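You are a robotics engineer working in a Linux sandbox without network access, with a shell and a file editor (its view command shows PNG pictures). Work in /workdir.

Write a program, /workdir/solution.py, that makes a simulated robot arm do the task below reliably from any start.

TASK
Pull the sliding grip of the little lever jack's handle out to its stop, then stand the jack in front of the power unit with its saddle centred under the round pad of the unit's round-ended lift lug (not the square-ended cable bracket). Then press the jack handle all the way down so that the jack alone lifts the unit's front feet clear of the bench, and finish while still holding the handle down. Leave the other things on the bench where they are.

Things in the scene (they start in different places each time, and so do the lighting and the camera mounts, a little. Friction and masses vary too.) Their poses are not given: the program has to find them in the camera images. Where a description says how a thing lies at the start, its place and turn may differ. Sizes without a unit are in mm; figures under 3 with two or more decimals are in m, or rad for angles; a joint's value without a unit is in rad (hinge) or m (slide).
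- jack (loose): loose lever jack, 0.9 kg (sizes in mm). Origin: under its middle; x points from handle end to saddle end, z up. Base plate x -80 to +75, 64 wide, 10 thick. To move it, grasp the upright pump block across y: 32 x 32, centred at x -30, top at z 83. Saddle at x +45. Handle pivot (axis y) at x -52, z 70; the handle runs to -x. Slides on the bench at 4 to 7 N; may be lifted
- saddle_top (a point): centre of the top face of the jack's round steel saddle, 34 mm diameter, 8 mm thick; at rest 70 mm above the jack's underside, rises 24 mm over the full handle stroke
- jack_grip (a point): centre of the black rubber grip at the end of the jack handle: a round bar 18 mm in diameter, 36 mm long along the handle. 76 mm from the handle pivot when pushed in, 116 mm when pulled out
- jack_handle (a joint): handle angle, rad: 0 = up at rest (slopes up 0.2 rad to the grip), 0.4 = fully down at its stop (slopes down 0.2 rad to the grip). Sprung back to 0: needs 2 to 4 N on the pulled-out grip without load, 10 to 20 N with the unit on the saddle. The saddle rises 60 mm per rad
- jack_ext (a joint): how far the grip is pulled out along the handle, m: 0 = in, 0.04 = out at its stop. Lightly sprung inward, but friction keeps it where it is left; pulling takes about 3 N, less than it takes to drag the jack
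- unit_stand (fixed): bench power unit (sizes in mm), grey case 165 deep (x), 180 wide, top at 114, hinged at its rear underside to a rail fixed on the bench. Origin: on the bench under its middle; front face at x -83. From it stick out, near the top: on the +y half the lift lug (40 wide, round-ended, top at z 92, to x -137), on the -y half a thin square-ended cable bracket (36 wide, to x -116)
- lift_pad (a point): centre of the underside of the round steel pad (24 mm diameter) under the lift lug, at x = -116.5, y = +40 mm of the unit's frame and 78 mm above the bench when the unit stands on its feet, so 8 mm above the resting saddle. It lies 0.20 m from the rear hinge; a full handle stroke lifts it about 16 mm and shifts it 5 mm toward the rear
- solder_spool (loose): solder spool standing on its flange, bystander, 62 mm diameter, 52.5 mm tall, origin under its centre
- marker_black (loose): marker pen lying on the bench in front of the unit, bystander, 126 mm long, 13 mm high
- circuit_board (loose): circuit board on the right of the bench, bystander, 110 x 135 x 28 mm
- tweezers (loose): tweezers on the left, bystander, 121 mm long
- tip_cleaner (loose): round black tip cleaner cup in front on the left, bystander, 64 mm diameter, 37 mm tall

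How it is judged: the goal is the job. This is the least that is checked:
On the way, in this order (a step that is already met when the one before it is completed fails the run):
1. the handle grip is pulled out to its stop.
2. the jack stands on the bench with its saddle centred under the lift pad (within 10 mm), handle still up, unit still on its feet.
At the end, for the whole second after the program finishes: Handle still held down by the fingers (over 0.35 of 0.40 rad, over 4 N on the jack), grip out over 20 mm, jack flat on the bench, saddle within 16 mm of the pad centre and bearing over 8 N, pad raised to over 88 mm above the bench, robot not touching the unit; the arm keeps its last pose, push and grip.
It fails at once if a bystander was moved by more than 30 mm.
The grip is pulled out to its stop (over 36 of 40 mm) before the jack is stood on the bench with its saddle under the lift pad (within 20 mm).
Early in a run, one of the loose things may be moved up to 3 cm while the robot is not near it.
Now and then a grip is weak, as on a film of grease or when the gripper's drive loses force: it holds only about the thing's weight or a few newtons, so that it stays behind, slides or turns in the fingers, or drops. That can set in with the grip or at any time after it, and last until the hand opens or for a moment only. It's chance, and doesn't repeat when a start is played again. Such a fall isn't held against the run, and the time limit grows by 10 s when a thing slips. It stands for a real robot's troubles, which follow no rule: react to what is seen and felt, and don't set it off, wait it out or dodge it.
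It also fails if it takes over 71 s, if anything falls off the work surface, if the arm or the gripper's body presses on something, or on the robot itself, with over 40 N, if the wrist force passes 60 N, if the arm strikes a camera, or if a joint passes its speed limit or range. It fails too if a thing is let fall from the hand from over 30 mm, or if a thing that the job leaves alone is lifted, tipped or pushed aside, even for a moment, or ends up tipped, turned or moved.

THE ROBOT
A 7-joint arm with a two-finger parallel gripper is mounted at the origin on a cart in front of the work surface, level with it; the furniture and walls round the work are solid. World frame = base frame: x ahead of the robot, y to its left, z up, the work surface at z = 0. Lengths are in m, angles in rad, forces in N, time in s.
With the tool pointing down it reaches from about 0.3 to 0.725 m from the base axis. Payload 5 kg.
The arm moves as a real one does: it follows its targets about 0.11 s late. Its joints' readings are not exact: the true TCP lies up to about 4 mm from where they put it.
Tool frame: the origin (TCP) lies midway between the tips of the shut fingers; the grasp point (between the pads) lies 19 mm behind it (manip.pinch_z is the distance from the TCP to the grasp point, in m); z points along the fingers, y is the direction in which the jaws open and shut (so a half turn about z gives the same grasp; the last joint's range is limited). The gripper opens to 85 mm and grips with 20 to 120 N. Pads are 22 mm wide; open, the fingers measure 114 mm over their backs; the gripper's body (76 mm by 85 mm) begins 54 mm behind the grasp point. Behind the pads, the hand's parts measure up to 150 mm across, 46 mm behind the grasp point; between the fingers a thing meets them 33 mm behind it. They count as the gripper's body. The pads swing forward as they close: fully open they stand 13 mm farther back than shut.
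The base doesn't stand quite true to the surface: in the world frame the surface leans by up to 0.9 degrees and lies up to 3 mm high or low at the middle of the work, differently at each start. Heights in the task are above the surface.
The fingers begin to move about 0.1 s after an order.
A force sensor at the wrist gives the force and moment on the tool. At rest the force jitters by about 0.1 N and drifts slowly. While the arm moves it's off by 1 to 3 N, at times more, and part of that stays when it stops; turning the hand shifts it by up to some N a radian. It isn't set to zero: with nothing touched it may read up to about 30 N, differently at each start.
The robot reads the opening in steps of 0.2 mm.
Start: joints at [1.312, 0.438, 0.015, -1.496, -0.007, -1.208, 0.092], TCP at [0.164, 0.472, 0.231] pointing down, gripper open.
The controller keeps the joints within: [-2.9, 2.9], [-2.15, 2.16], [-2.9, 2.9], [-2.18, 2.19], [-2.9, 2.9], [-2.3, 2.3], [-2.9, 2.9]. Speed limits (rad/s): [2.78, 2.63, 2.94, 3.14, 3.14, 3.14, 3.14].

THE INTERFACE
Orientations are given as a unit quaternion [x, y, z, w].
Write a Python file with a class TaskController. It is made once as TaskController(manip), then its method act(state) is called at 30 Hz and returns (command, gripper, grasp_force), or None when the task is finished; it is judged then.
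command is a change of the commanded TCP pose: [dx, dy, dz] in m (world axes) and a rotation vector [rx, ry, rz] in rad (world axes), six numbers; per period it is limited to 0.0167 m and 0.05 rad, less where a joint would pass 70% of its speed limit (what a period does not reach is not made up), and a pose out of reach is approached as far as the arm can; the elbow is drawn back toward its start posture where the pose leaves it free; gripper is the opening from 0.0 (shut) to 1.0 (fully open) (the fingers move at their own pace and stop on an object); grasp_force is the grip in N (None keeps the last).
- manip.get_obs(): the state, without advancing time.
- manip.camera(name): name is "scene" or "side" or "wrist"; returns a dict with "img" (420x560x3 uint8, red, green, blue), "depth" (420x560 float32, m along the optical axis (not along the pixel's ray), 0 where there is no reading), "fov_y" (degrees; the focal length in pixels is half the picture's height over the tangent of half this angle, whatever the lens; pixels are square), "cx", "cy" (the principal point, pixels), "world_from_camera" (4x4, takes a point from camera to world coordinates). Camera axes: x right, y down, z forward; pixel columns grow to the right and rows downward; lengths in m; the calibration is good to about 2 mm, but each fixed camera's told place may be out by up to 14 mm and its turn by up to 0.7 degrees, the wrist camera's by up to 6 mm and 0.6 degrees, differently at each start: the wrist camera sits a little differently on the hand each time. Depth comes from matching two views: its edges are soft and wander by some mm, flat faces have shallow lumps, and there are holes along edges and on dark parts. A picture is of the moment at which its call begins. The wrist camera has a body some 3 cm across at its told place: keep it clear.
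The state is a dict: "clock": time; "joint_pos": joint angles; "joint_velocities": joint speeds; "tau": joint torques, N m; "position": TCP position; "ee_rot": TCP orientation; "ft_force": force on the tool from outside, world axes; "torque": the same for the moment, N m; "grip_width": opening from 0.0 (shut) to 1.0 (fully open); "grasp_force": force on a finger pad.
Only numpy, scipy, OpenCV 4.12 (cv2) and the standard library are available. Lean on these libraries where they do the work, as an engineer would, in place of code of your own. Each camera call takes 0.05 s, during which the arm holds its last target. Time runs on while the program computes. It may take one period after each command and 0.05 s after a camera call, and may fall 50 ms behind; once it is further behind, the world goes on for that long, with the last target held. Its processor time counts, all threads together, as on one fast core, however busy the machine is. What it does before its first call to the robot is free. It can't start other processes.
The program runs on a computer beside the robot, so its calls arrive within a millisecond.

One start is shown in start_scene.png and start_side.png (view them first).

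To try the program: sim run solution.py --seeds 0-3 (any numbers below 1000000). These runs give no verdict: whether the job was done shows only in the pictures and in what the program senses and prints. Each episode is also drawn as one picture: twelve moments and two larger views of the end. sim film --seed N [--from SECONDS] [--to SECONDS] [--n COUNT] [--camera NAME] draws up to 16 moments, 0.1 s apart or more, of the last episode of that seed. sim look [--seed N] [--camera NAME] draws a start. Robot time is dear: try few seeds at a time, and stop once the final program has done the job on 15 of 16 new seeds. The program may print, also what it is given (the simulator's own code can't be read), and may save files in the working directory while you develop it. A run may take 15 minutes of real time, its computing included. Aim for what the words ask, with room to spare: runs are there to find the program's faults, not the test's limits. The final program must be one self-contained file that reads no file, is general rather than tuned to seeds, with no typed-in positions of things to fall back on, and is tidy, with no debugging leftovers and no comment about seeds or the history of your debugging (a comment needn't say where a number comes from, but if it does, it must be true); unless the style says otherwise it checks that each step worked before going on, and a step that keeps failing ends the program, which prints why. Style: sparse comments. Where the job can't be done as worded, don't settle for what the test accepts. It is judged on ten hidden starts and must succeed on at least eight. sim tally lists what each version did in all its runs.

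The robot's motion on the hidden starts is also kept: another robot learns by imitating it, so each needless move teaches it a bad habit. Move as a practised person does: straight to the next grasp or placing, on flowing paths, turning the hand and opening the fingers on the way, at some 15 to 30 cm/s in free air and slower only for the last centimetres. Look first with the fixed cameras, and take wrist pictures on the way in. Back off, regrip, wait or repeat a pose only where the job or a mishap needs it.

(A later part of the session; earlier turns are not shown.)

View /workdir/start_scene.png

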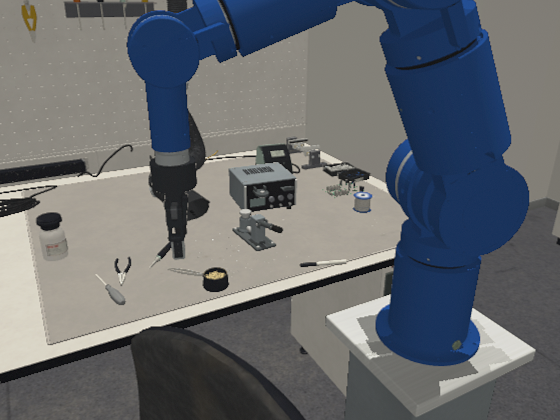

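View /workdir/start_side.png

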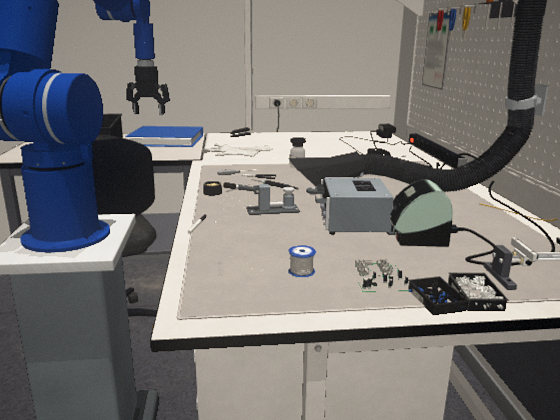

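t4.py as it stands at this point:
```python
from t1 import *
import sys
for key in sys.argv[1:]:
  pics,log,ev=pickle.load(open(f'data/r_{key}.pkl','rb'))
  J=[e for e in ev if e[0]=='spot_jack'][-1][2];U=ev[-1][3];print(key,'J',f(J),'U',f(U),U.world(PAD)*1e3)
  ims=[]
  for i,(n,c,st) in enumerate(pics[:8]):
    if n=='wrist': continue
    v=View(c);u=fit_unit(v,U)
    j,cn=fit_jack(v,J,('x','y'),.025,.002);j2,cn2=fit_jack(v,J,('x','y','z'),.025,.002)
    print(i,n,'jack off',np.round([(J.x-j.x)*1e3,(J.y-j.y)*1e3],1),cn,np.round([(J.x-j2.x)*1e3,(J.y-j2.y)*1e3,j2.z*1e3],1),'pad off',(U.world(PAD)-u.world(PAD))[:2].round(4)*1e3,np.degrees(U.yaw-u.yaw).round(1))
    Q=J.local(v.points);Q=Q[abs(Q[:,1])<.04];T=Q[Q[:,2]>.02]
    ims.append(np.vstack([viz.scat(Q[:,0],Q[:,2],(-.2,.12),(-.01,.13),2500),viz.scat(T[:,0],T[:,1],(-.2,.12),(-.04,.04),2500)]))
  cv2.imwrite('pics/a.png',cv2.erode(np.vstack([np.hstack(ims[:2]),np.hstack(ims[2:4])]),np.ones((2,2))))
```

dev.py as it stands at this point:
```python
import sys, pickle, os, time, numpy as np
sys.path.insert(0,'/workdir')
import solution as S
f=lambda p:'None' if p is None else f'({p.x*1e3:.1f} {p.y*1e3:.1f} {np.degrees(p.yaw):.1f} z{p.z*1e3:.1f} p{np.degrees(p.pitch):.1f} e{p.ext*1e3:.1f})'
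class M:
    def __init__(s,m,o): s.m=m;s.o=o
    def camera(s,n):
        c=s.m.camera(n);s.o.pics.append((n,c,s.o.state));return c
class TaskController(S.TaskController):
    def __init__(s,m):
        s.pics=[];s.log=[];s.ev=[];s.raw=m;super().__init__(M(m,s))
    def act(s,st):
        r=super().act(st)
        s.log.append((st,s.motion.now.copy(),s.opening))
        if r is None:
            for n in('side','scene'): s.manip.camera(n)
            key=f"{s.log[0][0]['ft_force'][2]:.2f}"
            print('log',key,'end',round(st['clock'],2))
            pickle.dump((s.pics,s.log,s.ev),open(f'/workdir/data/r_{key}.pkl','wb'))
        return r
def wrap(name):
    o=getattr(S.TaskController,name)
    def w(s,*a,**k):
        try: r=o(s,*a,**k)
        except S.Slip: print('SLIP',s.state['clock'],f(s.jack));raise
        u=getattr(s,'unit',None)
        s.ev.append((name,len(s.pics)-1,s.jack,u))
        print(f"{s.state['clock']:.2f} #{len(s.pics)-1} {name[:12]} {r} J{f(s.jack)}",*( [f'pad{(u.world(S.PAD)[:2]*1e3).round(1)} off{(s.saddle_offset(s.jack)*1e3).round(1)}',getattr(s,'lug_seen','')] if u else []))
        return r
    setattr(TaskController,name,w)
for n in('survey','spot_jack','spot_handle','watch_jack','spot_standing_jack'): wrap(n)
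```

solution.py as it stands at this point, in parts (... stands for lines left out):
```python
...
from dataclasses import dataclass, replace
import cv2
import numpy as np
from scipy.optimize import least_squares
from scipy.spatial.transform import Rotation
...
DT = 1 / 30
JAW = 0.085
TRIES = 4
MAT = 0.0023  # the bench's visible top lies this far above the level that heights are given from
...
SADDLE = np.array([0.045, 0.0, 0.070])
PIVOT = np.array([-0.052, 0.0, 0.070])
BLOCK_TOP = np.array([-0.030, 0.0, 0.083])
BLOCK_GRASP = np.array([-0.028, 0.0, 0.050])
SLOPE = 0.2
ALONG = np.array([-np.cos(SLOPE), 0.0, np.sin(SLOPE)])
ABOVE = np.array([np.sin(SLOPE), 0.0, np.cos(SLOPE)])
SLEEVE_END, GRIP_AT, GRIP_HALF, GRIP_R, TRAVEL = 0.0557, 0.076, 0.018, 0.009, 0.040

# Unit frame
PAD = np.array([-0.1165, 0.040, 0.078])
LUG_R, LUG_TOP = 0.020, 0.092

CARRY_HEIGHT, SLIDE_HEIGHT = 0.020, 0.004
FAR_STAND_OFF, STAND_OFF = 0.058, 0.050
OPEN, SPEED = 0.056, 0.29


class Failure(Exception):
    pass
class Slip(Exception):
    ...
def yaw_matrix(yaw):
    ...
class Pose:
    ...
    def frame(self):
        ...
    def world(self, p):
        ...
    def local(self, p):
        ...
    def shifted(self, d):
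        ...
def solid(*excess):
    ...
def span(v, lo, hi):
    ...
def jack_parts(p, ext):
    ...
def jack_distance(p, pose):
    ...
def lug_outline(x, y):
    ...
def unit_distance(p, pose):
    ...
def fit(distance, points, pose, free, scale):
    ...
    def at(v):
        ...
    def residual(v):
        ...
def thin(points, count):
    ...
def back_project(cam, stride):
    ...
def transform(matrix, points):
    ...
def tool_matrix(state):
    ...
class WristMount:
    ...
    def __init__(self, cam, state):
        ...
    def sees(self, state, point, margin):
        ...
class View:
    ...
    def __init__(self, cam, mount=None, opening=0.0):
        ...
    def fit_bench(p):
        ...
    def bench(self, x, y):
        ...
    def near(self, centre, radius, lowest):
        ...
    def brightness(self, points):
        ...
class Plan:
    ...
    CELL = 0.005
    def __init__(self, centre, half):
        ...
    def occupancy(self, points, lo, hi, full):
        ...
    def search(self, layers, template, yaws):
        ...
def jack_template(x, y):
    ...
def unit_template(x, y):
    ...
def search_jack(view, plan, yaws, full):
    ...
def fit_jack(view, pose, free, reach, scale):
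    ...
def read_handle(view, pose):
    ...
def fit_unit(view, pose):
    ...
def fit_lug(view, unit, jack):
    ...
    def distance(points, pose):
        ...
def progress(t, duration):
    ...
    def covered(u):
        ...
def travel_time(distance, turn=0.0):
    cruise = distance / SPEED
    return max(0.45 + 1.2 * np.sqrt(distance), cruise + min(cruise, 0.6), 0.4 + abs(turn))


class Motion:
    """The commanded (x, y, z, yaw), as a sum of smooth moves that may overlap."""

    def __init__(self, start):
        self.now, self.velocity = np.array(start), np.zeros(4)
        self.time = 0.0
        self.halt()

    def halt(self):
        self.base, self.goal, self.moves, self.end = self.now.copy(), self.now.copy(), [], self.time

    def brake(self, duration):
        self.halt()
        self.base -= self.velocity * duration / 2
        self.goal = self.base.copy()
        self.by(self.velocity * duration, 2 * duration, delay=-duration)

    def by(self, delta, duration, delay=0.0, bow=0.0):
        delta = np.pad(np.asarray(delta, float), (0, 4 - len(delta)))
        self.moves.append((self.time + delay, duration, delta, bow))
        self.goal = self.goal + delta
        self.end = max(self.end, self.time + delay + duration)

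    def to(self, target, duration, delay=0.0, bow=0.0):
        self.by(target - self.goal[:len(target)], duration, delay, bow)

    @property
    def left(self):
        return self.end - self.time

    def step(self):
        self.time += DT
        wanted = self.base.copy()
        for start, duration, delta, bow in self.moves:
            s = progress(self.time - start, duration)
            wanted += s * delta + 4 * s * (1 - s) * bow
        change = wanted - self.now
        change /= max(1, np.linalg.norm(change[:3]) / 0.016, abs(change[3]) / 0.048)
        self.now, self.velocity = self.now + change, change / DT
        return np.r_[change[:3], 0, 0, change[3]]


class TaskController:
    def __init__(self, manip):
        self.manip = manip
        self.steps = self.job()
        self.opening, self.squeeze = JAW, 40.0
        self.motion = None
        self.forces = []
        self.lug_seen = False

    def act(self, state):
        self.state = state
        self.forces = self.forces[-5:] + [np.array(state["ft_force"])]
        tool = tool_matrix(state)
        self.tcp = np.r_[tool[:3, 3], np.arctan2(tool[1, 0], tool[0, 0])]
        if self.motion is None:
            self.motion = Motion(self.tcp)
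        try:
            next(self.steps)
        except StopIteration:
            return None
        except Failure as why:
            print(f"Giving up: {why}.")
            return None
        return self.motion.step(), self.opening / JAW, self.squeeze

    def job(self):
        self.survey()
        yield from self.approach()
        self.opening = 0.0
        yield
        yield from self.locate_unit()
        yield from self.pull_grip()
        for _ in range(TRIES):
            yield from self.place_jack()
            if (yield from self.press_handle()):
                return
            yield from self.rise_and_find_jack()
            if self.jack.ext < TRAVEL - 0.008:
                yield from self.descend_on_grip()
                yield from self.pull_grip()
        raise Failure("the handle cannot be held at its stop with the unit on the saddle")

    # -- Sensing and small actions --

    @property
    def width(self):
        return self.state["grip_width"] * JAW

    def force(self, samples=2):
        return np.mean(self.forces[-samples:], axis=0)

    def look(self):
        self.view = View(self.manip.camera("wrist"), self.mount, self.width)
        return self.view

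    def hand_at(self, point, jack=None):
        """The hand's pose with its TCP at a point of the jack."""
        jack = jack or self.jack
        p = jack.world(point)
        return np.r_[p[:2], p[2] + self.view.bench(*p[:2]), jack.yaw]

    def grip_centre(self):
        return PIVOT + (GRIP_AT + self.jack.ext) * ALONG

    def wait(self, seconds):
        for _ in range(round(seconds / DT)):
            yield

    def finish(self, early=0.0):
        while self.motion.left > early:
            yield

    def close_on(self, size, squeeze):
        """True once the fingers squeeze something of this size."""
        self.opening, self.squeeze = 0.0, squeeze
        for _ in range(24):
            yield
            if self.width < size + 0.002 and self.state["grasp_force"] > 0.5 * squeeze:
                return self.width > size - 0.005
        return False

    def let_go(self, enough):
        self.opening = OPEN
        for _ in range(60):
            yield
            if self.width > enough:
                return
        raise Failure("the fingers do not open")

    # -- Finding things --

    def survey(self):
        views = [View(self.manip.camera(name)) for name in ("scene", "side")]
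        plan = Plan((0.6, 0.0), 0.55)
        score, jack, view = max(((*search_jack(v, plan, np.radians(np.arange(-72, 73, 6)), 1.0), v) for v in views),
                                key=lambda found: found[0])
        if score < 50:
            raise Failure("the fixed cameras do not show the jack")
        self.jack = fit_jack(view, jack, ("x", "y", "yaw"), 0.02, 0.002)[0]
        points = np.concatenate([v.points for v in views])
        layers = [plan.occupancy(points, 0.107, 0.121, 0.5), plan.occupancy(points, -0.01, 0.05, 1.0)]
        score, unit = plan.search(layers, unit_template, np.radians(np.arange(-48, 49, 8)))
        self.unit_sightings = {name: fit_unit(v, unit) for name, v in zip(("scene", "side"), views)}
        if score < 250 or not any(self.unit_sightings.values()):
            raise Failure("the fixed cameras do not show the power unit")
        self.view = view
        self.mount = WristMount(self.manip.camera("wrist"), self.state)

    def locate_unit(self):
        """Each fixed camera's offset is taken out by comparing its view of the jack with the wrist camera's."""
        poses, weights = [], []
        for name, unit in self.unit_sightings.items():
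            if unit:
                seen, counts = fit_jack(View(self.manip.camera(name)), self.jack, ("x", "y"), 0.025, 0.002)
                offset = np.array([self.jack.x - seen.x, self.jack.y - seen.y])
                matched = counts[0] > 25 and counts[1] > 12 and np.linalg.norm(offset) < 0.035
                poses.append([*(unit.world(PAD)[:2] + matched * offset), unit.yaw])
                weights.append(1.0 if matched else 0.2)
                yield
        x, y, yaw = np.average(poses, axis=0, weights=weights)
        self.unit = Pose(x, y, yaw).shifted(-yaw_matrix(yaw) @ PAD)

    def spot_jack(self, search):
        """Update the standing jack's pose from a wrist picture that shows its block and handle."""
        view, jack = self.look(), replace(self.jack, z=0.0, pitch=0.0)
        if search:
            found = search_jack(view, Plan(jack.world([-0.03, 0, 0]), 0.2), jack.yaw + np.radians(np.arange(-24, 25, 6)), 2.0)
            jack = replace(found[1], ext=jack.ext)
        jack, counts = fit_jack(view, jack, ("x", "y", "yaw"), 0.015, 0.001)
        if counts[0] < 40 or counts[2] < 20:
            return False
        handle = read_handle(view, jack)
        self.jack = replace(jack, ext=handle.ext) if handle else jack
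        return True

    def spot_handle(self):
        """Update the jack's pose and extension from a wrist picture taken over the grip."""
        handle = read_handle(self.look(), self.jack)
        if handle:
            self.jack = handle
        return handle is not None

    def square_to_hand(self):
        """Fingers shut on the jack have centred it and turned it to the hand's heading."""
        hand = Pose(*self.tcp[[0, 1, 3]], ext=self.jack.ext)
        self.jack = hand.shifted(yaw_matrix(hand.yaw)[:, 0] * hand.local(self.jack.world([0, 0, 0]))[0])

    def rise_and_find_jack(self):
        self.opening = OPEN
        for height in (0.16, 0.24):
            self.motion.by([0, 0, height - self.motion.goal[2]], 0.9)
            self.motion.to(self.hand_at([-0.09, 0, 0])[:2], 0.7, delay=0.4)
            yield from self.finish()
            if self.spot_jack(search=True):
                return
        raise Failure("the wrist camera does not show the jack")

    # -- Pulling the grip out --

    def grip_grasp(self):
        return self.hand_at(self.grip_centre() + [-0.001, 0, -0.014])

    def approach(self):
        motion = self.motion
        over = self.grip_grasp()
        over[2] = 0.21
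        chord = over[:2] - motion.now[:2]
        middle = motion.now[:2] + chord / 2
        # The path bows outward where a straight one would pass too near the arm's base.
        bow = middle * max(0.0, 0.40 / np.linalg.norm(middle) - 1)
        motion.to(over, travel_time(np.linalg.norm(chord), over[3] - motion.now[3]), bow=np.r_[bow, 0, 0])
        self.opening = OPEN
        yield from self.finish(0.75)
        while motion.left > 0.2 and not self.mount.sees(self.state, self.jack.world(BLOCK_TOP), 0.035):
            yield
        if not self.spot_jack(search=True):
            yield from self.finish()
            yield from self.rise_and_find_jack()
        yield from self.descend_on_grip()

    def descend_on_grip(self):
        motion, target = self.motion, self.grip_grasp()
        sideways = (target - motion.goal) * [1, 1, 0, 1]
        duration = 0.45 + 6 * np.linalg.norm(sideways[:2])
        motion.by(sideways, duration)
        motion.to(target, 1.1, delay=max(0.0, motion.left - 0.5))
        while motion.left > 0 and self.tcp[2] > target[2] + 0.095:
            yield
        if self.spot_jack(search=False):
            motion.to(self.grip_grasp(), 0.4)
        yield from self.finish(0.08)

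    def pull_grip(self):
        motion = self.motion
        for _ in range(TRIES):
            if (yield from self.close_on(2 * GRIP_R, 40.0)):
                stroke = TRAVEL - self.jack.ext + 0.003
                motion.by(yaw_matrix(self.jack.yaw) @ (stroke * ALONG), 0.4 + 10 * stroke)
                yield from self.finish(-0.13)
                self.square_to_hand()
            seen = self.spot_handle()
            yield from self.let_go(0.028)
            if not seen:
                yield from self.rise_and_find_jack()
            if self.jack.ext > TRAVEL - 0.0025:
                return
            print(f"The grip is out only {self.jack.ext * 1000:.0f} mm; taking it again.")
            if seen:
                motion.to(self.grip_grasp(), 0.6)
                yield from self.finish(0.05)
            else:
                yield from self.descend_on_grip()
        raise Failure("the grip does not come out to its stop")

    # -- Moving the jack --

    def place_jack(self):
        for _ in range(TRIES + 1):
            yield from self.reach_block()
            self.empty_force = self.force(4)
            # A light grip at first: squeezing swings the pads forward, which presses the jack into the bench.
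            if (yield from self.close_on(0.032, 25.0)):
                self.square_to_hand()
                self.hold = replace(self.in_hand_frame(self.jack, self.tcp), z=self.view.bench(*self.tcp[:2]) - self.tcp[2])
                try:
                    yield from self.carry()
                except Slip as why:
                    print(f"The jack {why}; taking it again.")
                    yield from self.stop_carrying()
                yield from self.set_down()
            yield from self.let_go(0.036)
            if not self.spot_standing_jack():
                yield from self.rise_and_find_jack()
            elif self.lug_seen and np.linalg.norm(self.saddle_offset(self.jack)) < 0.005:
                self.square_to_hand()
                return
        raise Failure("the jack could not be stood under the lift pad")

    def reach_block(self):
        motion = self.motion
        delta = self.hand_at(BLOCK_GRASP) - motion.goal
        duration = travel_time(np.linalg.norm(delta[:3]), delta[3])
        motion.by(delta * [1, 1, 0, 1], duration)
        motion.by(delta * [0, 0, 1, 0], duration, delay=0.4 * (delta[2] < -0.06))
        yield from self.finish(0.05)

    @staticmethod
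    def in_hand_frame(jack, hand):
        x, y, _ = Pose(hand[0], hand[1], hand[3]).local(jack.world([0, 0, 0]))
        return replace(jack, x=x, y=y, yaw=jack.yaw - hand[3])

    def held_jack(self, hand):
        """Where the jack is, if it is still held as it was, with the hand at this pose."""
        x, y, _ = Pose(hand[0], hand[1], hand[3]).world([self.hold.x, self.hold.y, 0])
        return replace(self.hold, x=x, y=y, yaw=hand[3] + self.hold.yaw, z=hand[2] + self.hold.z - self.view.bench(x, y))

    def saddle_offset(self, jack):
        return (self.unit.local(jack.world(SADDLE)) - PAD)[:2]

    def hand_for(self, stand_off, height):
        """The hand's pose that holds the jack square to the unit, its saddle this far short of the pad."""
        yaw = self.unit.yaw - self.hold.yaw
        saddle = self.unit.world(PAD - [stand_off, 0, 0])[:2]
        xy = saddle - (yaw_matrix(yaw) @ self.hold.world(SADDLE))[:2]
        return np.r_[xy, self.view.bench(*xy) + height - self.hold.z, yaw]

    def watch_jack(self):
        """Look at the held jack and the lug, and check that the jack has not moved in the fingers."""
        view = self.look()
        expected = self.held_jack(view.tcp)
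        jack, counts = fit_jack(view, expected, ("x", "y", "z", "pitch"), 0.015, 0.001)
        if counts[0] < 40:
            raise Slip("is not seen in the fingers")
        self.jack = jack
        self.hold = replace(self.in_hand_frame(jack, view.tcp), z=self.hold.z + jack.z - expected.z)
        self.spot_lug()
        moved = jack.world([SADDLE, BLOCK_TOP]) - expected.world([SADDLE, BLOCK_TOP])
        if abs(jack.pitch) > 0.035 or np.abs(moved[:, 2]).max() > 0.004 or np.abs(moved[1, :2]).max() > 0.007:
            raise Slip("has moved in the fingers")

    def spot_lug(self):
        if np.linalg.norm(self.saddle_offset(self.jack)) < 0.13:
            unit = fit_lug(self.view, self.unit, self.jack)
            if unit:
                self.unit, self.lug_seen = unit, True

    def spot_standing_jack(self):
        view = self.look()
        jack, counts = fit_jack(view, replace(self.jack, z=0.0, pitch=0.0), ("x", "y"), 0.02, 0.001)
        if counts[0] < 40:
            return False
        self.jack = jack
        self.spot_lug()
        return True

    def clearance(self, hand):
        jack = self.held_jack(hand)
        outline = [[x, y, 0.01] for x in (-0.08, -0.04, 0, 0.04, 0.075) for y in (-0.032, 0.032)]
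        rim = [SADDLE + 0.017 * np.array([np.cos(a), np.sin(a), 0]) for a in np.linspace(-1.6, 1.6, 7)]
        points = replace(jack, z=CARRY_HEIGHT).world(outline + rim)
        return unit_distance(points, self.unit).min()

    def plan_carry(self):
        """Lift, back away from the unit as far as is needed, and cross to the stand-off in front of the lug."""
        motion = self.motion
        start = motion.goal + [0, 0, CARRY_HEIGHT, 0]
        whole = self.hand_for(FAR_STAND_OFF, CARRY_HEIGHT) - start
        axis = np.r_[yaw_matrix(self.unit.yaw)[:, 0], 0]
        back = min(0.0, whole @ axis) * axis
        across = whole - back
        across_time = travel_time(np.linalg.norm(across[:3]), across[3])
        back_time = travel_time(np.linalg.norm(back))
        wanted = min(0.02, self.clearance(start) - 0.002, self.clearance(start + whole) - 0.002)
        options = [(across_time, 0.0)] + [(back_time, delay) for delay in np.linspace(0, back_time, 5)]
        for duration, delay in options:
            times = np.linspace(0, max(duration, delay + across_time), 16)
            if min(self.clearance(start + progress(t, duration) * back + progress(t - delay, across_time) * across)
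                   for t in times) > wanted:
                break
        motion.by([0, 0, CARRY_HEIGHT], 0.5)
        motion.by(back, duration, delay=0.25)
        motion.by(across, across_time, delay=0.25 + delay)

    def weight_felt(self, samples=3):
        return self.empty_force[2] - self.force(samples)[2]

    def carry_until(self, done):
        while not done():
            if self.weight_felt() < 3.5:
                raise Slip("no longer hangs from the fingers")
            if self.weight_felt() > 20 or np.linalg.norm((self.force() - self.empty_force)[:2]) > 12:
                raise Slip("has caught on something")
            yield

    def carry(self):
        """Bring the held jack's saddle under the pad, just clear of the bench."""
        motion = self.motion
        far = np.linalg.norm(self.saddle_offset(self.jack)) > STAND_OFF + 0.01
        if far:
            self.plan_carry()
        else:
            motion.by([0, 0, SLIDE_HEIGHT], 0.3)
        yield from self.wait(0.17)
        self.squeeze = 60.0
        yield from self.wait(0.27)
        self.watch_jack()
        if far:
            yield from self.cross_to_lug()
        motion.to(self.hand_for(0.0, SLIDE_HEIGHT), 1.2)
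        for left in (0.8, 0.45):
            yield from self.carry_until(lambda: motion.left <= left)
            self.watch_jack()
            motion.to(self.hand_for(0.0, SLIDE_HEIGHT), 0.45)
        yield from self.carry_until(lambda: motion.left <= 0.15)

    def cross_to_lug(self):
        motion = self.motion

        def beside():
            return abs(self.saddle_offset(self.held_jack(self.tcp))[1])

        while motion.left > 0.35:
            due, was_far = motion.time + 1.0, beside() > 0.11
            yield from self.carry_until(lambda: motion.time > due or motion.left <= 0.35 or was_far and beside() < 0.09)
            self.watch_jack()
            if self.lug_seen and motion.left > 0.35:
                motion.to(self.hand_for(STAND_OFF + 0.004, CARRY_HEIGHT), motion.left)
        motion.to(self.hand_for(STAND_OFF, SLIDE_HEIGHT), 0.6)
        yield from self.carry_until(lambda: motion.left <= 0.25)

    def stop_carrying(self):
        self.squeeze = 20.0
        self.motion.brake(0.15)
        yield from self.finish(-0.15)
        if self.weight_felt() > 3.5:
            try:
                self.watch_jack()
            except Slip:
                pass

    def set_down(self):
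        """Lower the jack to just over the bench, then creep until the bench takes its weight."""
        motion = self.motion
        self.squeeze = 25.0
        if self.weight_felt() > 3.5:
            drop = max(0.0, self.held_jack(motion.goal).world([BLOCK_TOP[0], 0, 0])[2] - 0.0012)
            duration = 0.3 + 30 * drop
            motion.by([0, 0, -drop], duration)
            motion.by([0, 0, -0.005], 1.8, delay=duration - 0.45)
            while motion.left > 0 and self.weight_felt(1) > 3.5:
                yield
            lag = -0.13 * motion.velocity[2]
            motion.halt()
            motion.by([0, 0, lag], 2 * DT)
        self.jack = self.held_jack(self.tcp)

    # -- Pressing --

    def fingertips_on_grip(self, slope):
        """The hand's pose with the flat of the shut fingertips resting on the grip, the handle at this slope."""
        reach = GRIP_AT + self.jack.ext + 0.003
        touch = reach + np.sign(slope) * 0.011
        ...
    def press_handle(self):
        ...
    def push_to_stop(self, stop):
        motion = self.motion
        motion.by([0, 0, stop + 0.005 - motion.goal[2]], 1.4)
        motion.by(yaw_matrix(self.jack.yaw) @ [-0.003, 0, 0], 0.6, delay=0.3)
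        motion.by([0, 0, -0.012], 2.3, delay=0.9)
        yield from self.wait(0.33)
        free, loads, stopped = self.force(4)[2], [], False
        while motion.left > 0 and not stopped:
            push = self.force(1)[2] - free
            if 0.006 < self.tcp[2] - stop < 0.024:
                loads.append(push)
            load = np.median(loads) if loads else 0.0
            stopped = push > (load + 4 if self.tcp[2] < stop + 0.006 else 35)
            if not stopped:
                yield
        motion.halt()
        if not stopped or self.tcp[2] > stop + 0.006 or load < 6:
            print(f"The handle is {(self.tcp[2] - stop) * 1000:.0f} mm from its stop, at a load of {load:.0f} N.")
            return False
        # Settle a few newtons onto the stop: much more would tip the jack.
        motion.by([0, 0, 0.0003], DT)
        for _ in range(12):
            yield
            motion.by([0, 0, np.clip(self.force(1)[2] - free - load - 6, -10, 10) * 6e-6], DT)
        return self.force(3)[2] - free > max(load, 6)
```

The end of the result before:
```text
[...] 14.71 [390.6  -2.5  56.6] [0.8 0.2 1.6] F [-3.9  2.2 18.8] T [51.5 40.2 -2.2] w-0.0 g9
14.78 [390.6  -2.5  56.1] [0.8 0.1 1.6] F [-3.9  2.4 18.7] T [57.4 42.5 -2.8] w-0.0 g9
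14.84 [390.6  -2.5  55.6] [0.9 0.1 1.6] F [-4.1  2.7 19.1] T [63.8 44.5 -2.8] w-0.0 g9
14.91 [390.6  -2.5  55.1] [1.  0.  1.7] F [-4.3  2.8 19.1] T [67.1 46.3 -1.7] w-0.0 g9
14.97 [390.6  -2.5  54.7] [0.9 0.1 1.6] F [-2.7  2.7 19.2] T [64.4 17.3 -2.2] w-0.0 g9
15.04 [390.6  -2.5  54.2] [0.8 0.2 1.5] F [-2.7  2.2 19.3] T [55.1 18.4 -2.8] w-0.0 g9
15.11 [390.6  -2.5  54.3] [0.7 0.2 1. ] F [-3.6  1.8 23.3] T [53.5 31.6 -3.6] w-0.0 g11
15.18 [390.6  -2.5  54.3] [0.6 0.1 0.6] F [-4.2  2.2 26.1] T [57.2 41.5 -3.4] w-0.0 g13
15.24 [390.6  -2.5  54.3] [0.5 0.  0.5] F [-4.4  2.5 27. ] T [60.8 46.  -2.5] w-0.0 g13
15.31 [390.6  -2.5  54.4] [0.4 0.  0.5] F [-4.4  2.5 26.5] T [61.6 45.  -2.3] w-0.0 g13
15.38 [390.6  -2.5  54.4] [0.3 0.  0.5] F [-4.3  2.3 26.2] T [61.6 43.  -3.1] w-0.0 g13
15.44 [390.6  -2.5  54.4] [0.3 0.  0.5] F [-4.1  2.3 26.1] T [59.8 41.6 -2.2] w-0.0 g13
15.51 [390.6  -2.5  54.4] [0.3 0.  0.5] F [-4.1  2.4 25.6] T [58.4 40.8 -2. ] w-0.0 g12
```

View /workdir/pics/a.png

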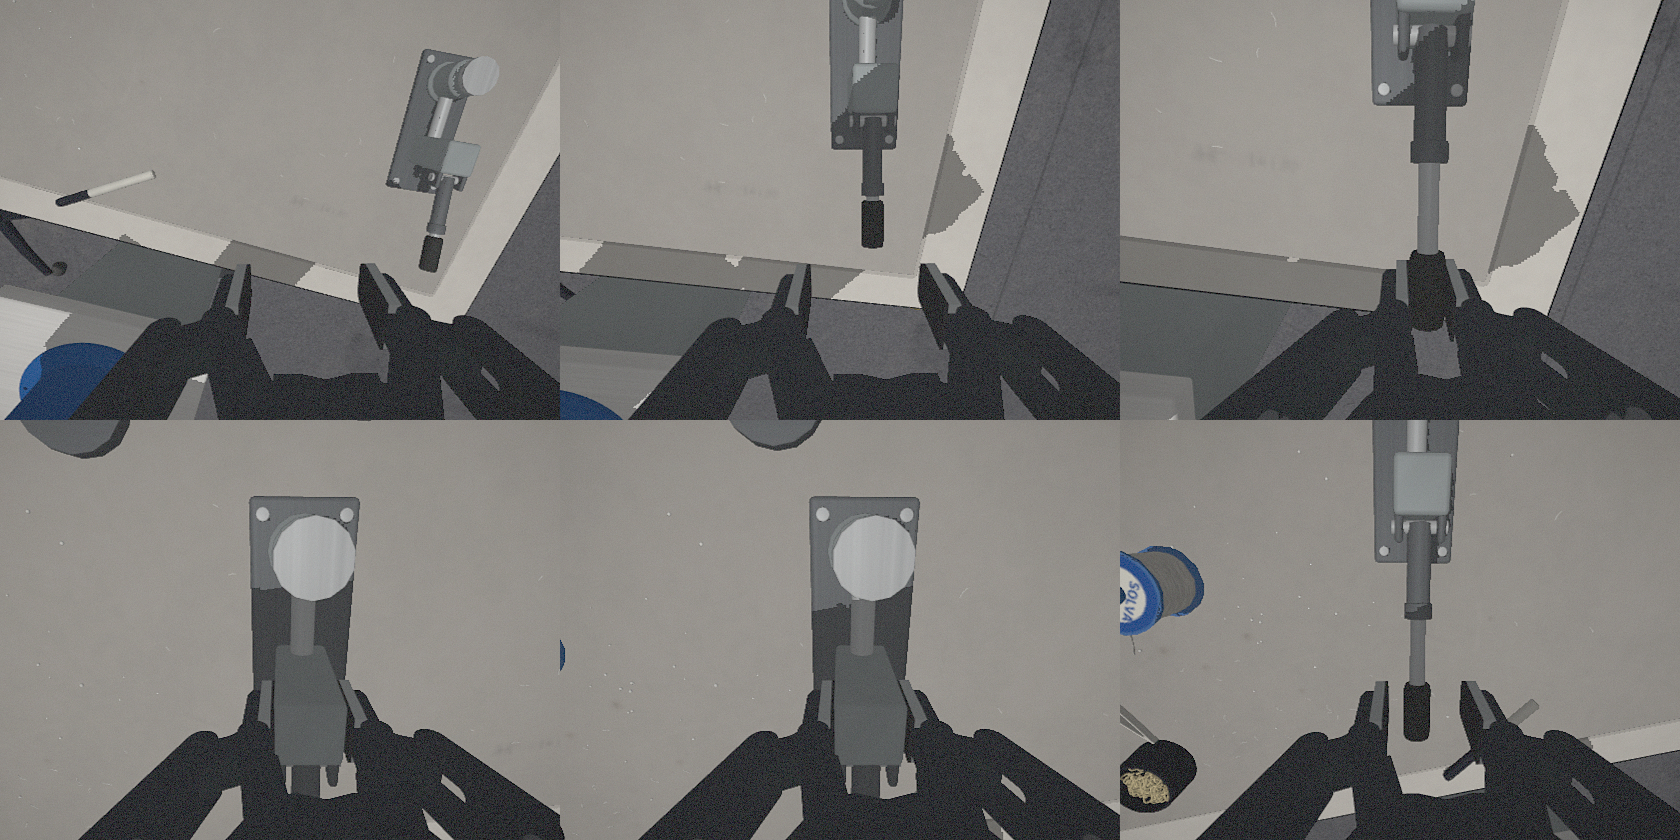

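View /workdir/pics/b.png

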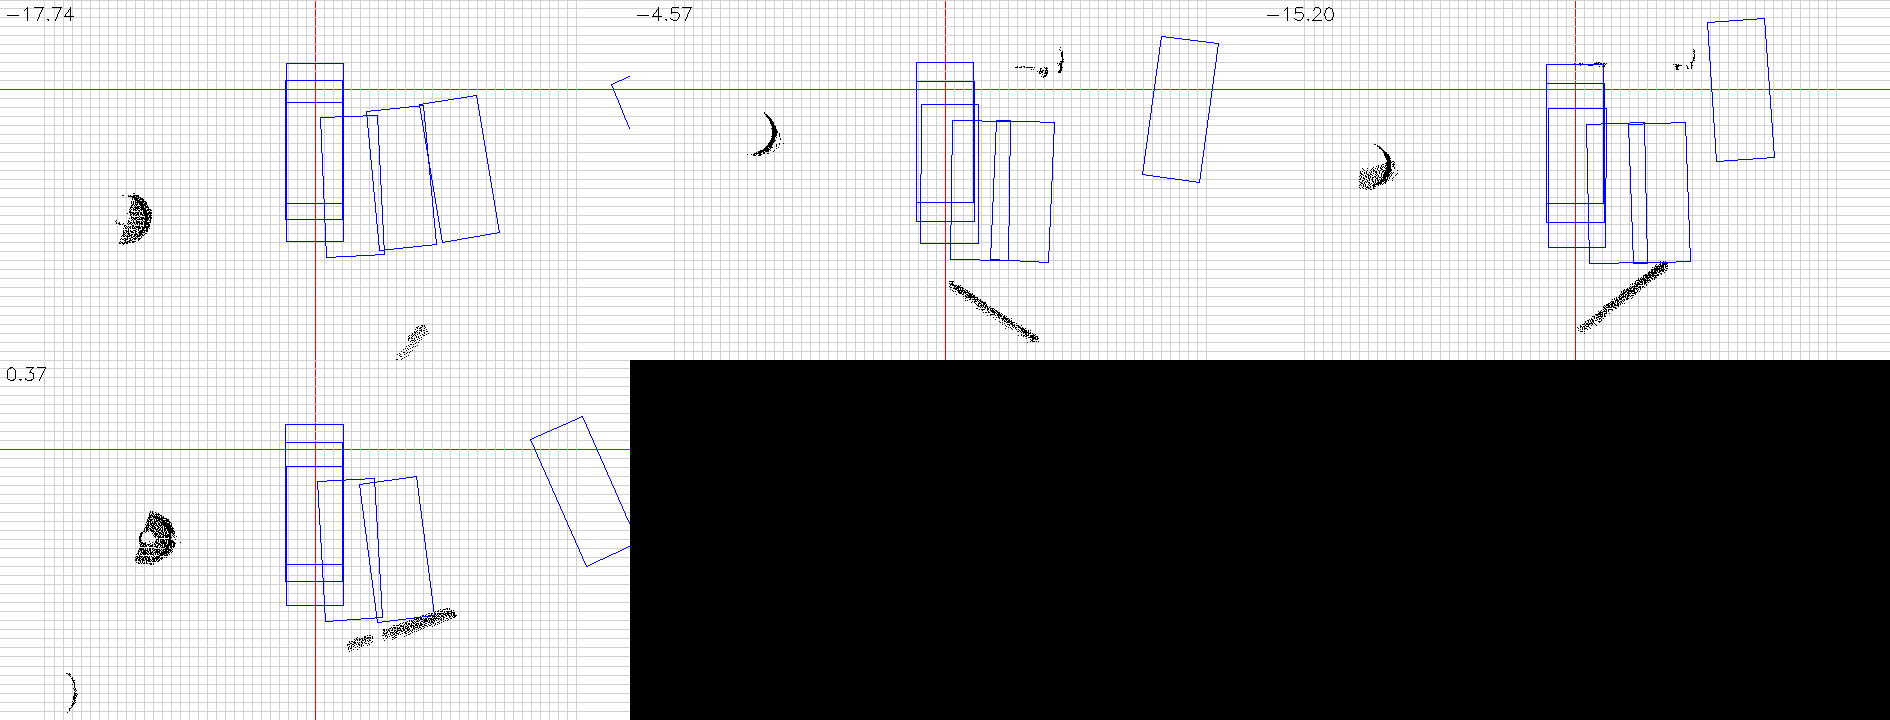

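```bash
cd /workdir; python3 - <<'E'
s=open('solution.py').read()
def R(a,b):
    global s
    assert s.count(a)==1,a
    s=s.replace(a,b)
def between(a,b,new):
    global s
    i=s.index(a);j=s.index(b,i) if b else len(s)
    s=s[:i]+new+s[j:]
R("SLIDE_HEIGHT = 0.020, 0.004","SLIDE_HEIGHT = 0.024, 0.0035")
R("LUG_R, LUG_TOP = 0.020, 0.092\n","LUG_R, LUG_TOP = 0.020, 0.092\nFRONT_BIAS = 0.005  # the fixed cameras show the knobbed front face about this much too far forward\n")
R(".shifted(-yaw_matrix(yaw) @ PAD)",".shifted(yaw_matrix(yaw) @ ([FRONT_BIAS, 0, 0] - PAD))")
between("    def spot_jack(","        jack, counts = fit_jack(view, jack, (\"x\", \"y\", \"yaw\"), 0.015",'''    def spot_jack(self):
        """Find the standing jack anew in a wrist picture that shows its block and handle."""
        view = self.look()
        yaws = self.jack.yaw + np.radians(np.arange(-24, 25, 6))
        jack = replace(search_jack(view, Plan(self.jack.world([-0.03, 0, 0]), 0.2), yaws, 2.0)[1], ext=self.jack.ext)
''')
s=s.replace("spot_jack(search=True)","spot_jack()")
between("    def descend_on_grip(","    def pull_grip(",'''    def descend_on_grip(self):
        motion = self.motion
        for _ in range(TRIES):
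            target = self.grip_grasp()
            sideways = (target - motion.goal) * [1, 1, 0, 1]
            motion.by(sideways, 0.45 + 6 * np.linalg.norm(sideways[:2]))
            motion.to(target, 1.15, delay=max(0.0, motion.left - 0.5))
            while motion.left > 0 and self.tcp[2] > target[2] + 0.105:
                yield
            if not self.spot_jack():
                motion.brake(0.2)
                yield from self.rise_and_find_jack()
                continue
            shift = np.linalg.norm((self.grip_grasp() - target)[:2])
            if shift > 0.012:
                # The jack has been moved: get over it before the fingers come down beside the grip.
                motion.brake(0.25)
                motion.by((self.grip_grasp() - motion.goal) * [1, 1, 0, 1], 0.55)
                motion.to(self.grip_grasp(), 0.8, delay=0.15)
            else:
                motion.to(self.grip_grasp(), 0.4)
            yield from self.finish(0.04)
            return
        raise Failure("the wrist camera keeps losing the jack")

''')
R("delay=0.25)\n        motion.by(across, across_time, delay=0.25 + delay)","delay=0.3)\n        motion.by(across, across_time, delay=0.3 + delay)")
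R("        self.squeeze = 20.0\n","")
between("    def set_down(","    # -- Pressing",'''    def set_down(self):
        """Lower the jack ever more slowly until the bench takes its weight; the contact is very stiff."""
        motion = self.motion
        for tick in range(90):
            height = self.held_jack(self.tcp).world([BLOCK_TOP[0], 0, 0])[2]
            if self.weight_felt(1) < 3.5 or height < -0.004:
                break
            speed = np.clip(3.0 * (height - 0.0006), 0.003, 0.003 + 0.006 * tick)
            motion.by([0, 0, -speed * DT], DT)
            yield
        motion.by([0, 0, -0.13 * motion.velocity[2]], DT)
        self.jack = self.held_jack(self.tcp)

''')
R("        motion.halt()\n        if not stopped","        motion.halt()\n        self.dbg = (self.tcp[2] - stop, load)\n        if not stopped")
open('solution.py','w').write(s)
s=open('dev.py').read()
s=s.replace("round(st['clock'],2))","round(st['clock'],2),getattr(s,'dbg',''))")
open('dev.py','w').write(s)
E
sim run dev.py --seeds 4-7 | tee out.txt; K=$(grep -o 'log [-0-9.]*' out.txt | cut -d' ' -f2); python3 ev.py $K; python3 t4.py $K | grep -v '^[01] '
```

View /workdir/pics/b.png

```text
seed 4: ran (40.93 s, 0.27 s of it while the program computed)
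  peaks (forces smoothed over 0.04 s; joint_speed as a share of its limit): {'wrist_N': 59.91, 'joint_speed': 0.29}
  printed:
    0.00 #2 survey None J(599.5 -149.4 1.6 z0.0 p0.0 e0.0)
    2.75 #3 spot_jack True J(612.3 -139.3 1.8 z0.0 p0.0 e10.7)
    3.53 #4 spot_jack True J(628.6 -149.1 1.3 z0.0 p0.0 e10.7)
    5.78 #7 spot_handle True J(625.9 -149.9 1.3 z0.0 p0.0 e40.7) pad[684.1  62.1] off[  25.9 -209.8] False
    7.70 #8 watch_jack None J(620.1 -148.3 1.3 z13.1 p0.7 e40.7) pad[684.1  62.1] off[  20.8 -209.1] False
    8.48 #9 watch_jack None J(563.6 -4.1 -5.6 z26.7 p0.5 e40.7) pad[684.1  62.1] off[-60.8 -83.3] False
    8.70 #10 watch_jack None J(575.3 39.9 -8.2 z29.2 p-0.0 e40.7) pad[681.6  60.1] off[-55.9 -37.6] True
    9.55 #11 watch_jack None J(596.7 77.2 -10.6 z5.3 p-0.0 e40.7) pad[682.8  60.9] off[-42.7   0.1] True
    9.93 #12 watch_jack None J(620.2 72.8 -10.6 z4.6 p0.2 e40.7) pad[683.2  60.5] off[-18.9   0.5] True
    11.18 #13 spot_standin True J(639.1 69.1 -10.6 z0.0 p0.0 e40.7) pad[683.4  60.1] off[-0.2  0.7] True
    12.07 #14 spot_handle True J(638.8 69.2 -10.6 z0.0 p0.0 e39.7) pad[683.4  60.1] off[-0.5  0.8] True
    The handle is 9 mm from its stop, at a load of 21 N.
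    15.58 #15 spot_jack True J(638.8 70.9 -9.9 z0.0 p0.0 e39.2) pad[683.4  60.1] off[-0.8  3. ] True
    17.60 #16 watch_jack None J(639.8 69.7 -9.9 z2.1 p0.1 e39.2) pad[683.4  60.1] off[0.5 1.9] True
    18.05 #17 watch_jack None J(639.3 70.3 -9.9 z4.7 p0.1 e39.2) pad[683.4  60.3] off[-0.   2.3] True
    18.47 #18 watch_jack None J(639.4 70.1 -10.3 z4.6 p-0.1 e39.2) pad[683.5  60.2] off[-0.2  1.9] True
    19.72 #19 spot_standin True J(639.7 68.3 -10.6 z0.0 p0.0 e39.2) pad[683.3  60. ] off[0.6 0.1] True
    20.57 #20 spot_handle True J(639.5 68.9 -10.6 z0.0 p0.0 e39.7) pad[683.3  60. ] off[0.3 0.6] True
    The handle is 9 mm from its stop, at a load of 21 N.
    24.02 #21 spot_jack True J(639.5 70.2 -10.2 z0.0 p0.0 e39.2) pad[683.3  60. ] off[0.1 2.2] True
    26.03 #22 watch_jack None J(640.0 69.2 -10.3 z0.5 p-0.2 e39.2) pad[683.3  60.1] off[0.4 1.3] True
    The jack no longer hangs from the fingers; taking it again.
    26.55 #23 spot_standin True J(639.6 69.1 -10.3 z0.0 p0.0 e39.2) pad[683.3  60.1] off[0.4 1. ] True
    27.40 #24 spot_handle True J(638.9 69.5 -10.2 z0.0 p0.0 e39.2) pad[683.3  60.1] off[-0.4  1.3] True
    The handle is 9 mm from its stop, at a load of 21 N.
    30.85 #25 spot_jack True J(639.0 70.5 -9.9 z0.0 p0.0 e38.7) pad[683.3  60.1] off[-0.5  2.6] True
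    32.87 #26 watch_jack None J(639.7 69.4 -10.0 z0.9 p0.0 e38.7) pad[683.3  60.1] off[0.5 1.6] True
    33.32 #27 watch_jack None J(639.6 69.0 -10.0 z4.3 p0.1 e38.7) pad[683.3  60. ] off[0.5 1.3] True
    33.73 #28 watch_jack None J(639.3 70.9 -10.2 z4.1 p0.0 e38.7) pad[683.4  60.2] off[-0.4  2.7] True
    35.08 #29 spot_standin True J(639.6 68.8 -10.6 z0.0 p0.0 e38.7) pad[683.3  60. ] off[0.4 0.5] True
    35.97 #30 spot_handle True J(639.3 68.7 -10.6 z0.0 p0.0 e39.2) pad[683.3  60. ] off[0.1 0.4] True
    The handle is 9 mm from its stop, at a load of 21 N.
    39.48 #31 spot_jack True J(639.1 70.0 -10.2 z0.0 p0.0 e38.7) pad[683.3  60. ] off[-0.3  1.9] True
    Giving up: the handle cannot be held at its stop with the unit on the saddle.
    log -3.75 end 39.48 (np.float64(0.008779334915475043), np.float64(20.526472155439347))
seed 5: ran (19.51 s, 0.26 s of it while the program computed)
  peaks (forces smoothed over 0.04 s; joint_speed as a share of its limit): {'wrist_N': 26.81, 'joint_speed': 0.4}
  printed:
    0.00 #2 survey None J(584.9 132.7 -31.7 z0.0 p0.0 e0.0)
    2.31 #3 spot_jack True J(584.9 127.6 -30.6 z0.0 p0.0 e2.7)
    2.92 #4 spot_jack True J(583.7 127.9 -30.7 z0.0 p0.0 e3.2)
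    4.88 #7 spot_handle False J(585.1 130.3 -30.4 z0.0 p0.0 e3.2) pad[675.1  78.8] off[-53.4  24.2] False
    6.29 #8 spot_jack True J(521.3 163.2 -31.9 z0.0 p0.0 e1.7) pad[675.1  78.8] off[-120.4   50.5] False
    The grip is out only 2 mm; taking it again.
    6.29 #9 spot_jack True J(521.2 163.2 -31.9 z0.0 p0.0 e1.7) pad[675.1  78.8] off[-120.4   50.5] False
    9.49 #10 spot_handle True J(516.7 166.6 -31.8 z0.0 p0.0 e39.7) pad[675.1  78.8] off[-125.2   53.6] False
    11.41 #11 watch_jack None J(513.9 167.5 -31.6 z13.5 p0.6 e39.7) pad[675.1  78.8] off[-127.2   54.1] False
    11.86 #12 watch_jack None J(545.1 130.0 -18.1 z26.5 p0.2 e39.7) pad[675.1  78.8] off[-89.8  29.6] False
    12.71 #13 watch_jack None J(588.8 90.6 -4.8 z4.8 p0.2 e39.7) pad[669.8  81.4] off[-36.3   2.4] True
    13.09 #14 watch_jack None J(608.9 83.0 -5.1 z4.8 p0.4 e39.7) pad[670.   80.9] off[-15.7  -3.4] True
    14.14 #15 spot_standin True J(623.8 84.5 -4.7 z0.0 p0.0 e39.7) pad[670.4  80.9] off[-1.7 -0.2] True
    15.03 #16 spot_handle True J(623.5 84.2 -4.9 z0.0 p0.0 e39.7) pad[670.4  80.9] off[-2.  -0.7] True
    log -2.42 end 18.11 (np.float64(-0.002394997579557079), np.float64(18.235063597666933))
seed 6: ran (15.89 s, 0.26 s of it while the program computed)
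  peaks (forces smoothed over 0.04 s; joint_speed as a share of its limit): {'wrist_N': 25.04, 'joint_speed': 0.27}
  printed:
    0.00 #2 survey None J(511.5 282.8 2.4 z0.0 p0.0 e0.0)
    1.44 #3 spot_jack True J(498.2 276.8 1.5 z0.0 p0.0 e8.2)
    2.12 #4 spot_jack True J(497.9 275.1 1.5 z0.0 p0.0 e8.7)
    4.04 #7 spot_handle False J(497.8 277.2 1.7 z0.0 p0.0 e8.7) pad[617.7 127.5] off[-38.3 164.1] False
    5.46 #8 spot_jack True J(516.5 271.6 0.8 z0.0 p0.0 e39.7) pad[617.7 127.5] off[-21.5 153.7] False
    7.54 #9 watch_jack None J(514.1 270.5 0.8 z16.4 p0.5 e39.7) pad[617.7 127.5] off[-23.5 153.1] False
    8.12 #10 watch_jack None J(516.8 194.6 6.8 z24.8 p0.3 e39.7) pad[614.4 131. ] off[-35.3  79.2] True
    8.34 #11 watch_jack None J(518.4 147.0 9.9 z25.7 p0.3 e39.7) pad[614.3 128.5] off[-43.9  37.3] True
    9.19 #12 watch_jack None J(526.2 108.7 13.4 z3.0 p0.1 e39.7) pad[613.9 127.5] off[-44.6   1.9] True
    9.57 #13 watch_jack None J(552.3 113.9 13.3 z4.6 p-0.1 e39.7) pad[614.9 126.8] off[-19.    1.8] True
    10.53 #14 spot_standin True J(570.3 116.3 13.2 z0.0 p0.0 e39.7) pad[615.4 126.6] off[-1.3  0.3] True
    11.41 #15 spot_handle True J(570.0 116.2 13.3 z0.0 p0.0 e39.2) pad[615.4 126.6] off[-1.6  0.3] True
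    log 1.57 end 14.49 (np.float64(-0.0025566511175243167), np.float64(15.989236088939187))
seed 7: ran (18.07 s, 0.27 s of it while the program computed)
  peaks (forces smoothed over 0.04 s; joint_speed as a share of its limit): {'wrist_N': 25.71, 'joint_speed': 0.3}
  printed:
    0.00 #2 survey None J(501.8 -384.7 -10.2 z0.0 p0.0 e0.0)
    3.28 #3 spot_jack True J(499.3 -399.1 -9.0 z0.0 p0.0 e1.2)
    4.13 #4 spot_jack True J(495.8 -398.8 -9.2 z0.0 p0.0 e1.7)
    6.08 #7 spot_handle True J(493.2 -397.4 -9.0 z0.0 p0.0 e39.7) pad[558.7 100.2] off[  23.3 -504.6] False
    8.00 #8 watch_jack None J(493.1 -392.0 -8.8 z14.5 p0.8 e39.7) pad[558.7 100.2] off[  23.7 -499.1] False
    9.08 #9 watch_jack None J(477.5 -171.4 -7.0 z24.2 p0.5 e39.7) pad[558.7 100.2] off[ -11.5 -279.2] False
    9.80 #10 watch_jack None J(463.0 24.9 -5.4 z25.3 p0.7 e39.7) pad[560.2  99.9] off[-44.3 -83.6] True
    10.02 #11 watch_jack None J(457.9 70.4 -5.1 z25.1 p0.7 e39.7) pad[561.3 101.1] off[-54.6 -39.7] True
    10.87 #12 watch_jack None J(474.1 110.8 -5.3 z4.7 p0.1 e39.7) pad[562.1 102.8] off[-43.2   0.1] True
    11.25 #13 watch_jack None J(498.6 108.2 -5.1 z4.1 p0.2 e39.7) pad[562.9 102.1] off[-19.4   0.4] True
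    12.73 #14 spot_standin True J(519.1 106.5 -5.0 z0.0 p0.0 e39.7) pad[563.2 101.7] off[0.7 0.9] True
    13.62 #15 spot_handle True J(518.4 106.6 -5.0 z0.0 p0.0 e39.2) pad[563.2 101.7] off[-0.1  1. ] True
    log 1.11 end 16.67 (np.float64(-0.0025581609966687235), np.float64(17.195243891570353))
seed 4 drawn, picture: /workdir/pics/film_19_4.png
seed 5 drawn, picture: /workdir/pics/film_19_5.png
seed 6 drawn, picture: /workdir/pics/film_19_6.png
seed 7 drawn, picture: /workdir/pics/film_19_7.png
4 run
-3.75 lift 4.5 maxF before press 64.5 at 19.6 final [ 1.   1.  -0.1] vmax 0.33 lane gap 166
-2.42 lift 16.2 maxF before press 14.6 at 9.2 final [-0.9  2.5 25. ] vmax 0.32 lane gap 126
1.57 lift 17.3 maxF before press 22.0 at 7.2 final [-1.5  0.7 23.8] vmax 0.32 lane gap 71
1.11 lift 14.2 maxF before press 25.8 at 7.7 final [-2.6 -0.8 24.3] vmax 0.35 lane gap None
-3.75 J (639.1 70.0 -10.2 z0.0 p0.0 e38.7) U (790.4 -0.7 -10.6 z0.0 p0.0 e0.0) [683.3041  60.0476  78.    ]
5 scene jack off [-10.6   2.6] [ 0 35  0  0] [-9.3 -1.1 18.8] pad off [ 9.  -2.8] -1.2
6 side jack off [4.1 5.9] [0 0 0 0] [-0.8  8.2 18.3] pad off [14.2  6.7] 0.7
-2.42 J (521.2 163.2 -31.9 z0.0 p0.0 e1.7) U (783.0 31.0 -4.9 z0.0 p0.0 e0.0) [670.3787  80.8545  78.    ]
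5 scene jack off [  1.6 -13.1] [16 11  0  0] [  2.6 -11.5   1.4] pad off [ -0.2 -13.4] 1.3
6 side jack off [13.1 -2.3] [32 81  1  0] [13.2 -2.7  3.8] pad off [17.   3.6] -0.0
1.57 J (516.5 271.6 0.8 z0.0 p0.0 e39.7) U (738.0 114.4 13.2 z0.0 p0.0 e0.0) [615.4254 126.6379  78.    ]
5 scene jack off [  6.2 -10.4] [27 20 18  7] [  6.2 -10.3   1.4] pad off [-4.2  5. ] -4.9
6 side jack off [-1.8 -5.9] [30 17 22  5] [ 0.8 -7.1 -1.2] pad off [-2.6 -8.9] 2.6
1.11 J (495.8 -398.8 -9.2 z0.0 p0.0 e1.7) U (675.7 51.7 -5.0 z0.0 p0.0 e0.0) [563.17   101.7453  78.    ]
5 scene jack off [0. 0.] [0 0 0 0] [0. 0. 0.] pad off [14.9  1.8] 1.6
6 side jack off [ 8.6 -6.8] [341 176 118  54] [ 8.8 -7.1  1.5] pad off [17.6 -7.3] 0.4
```

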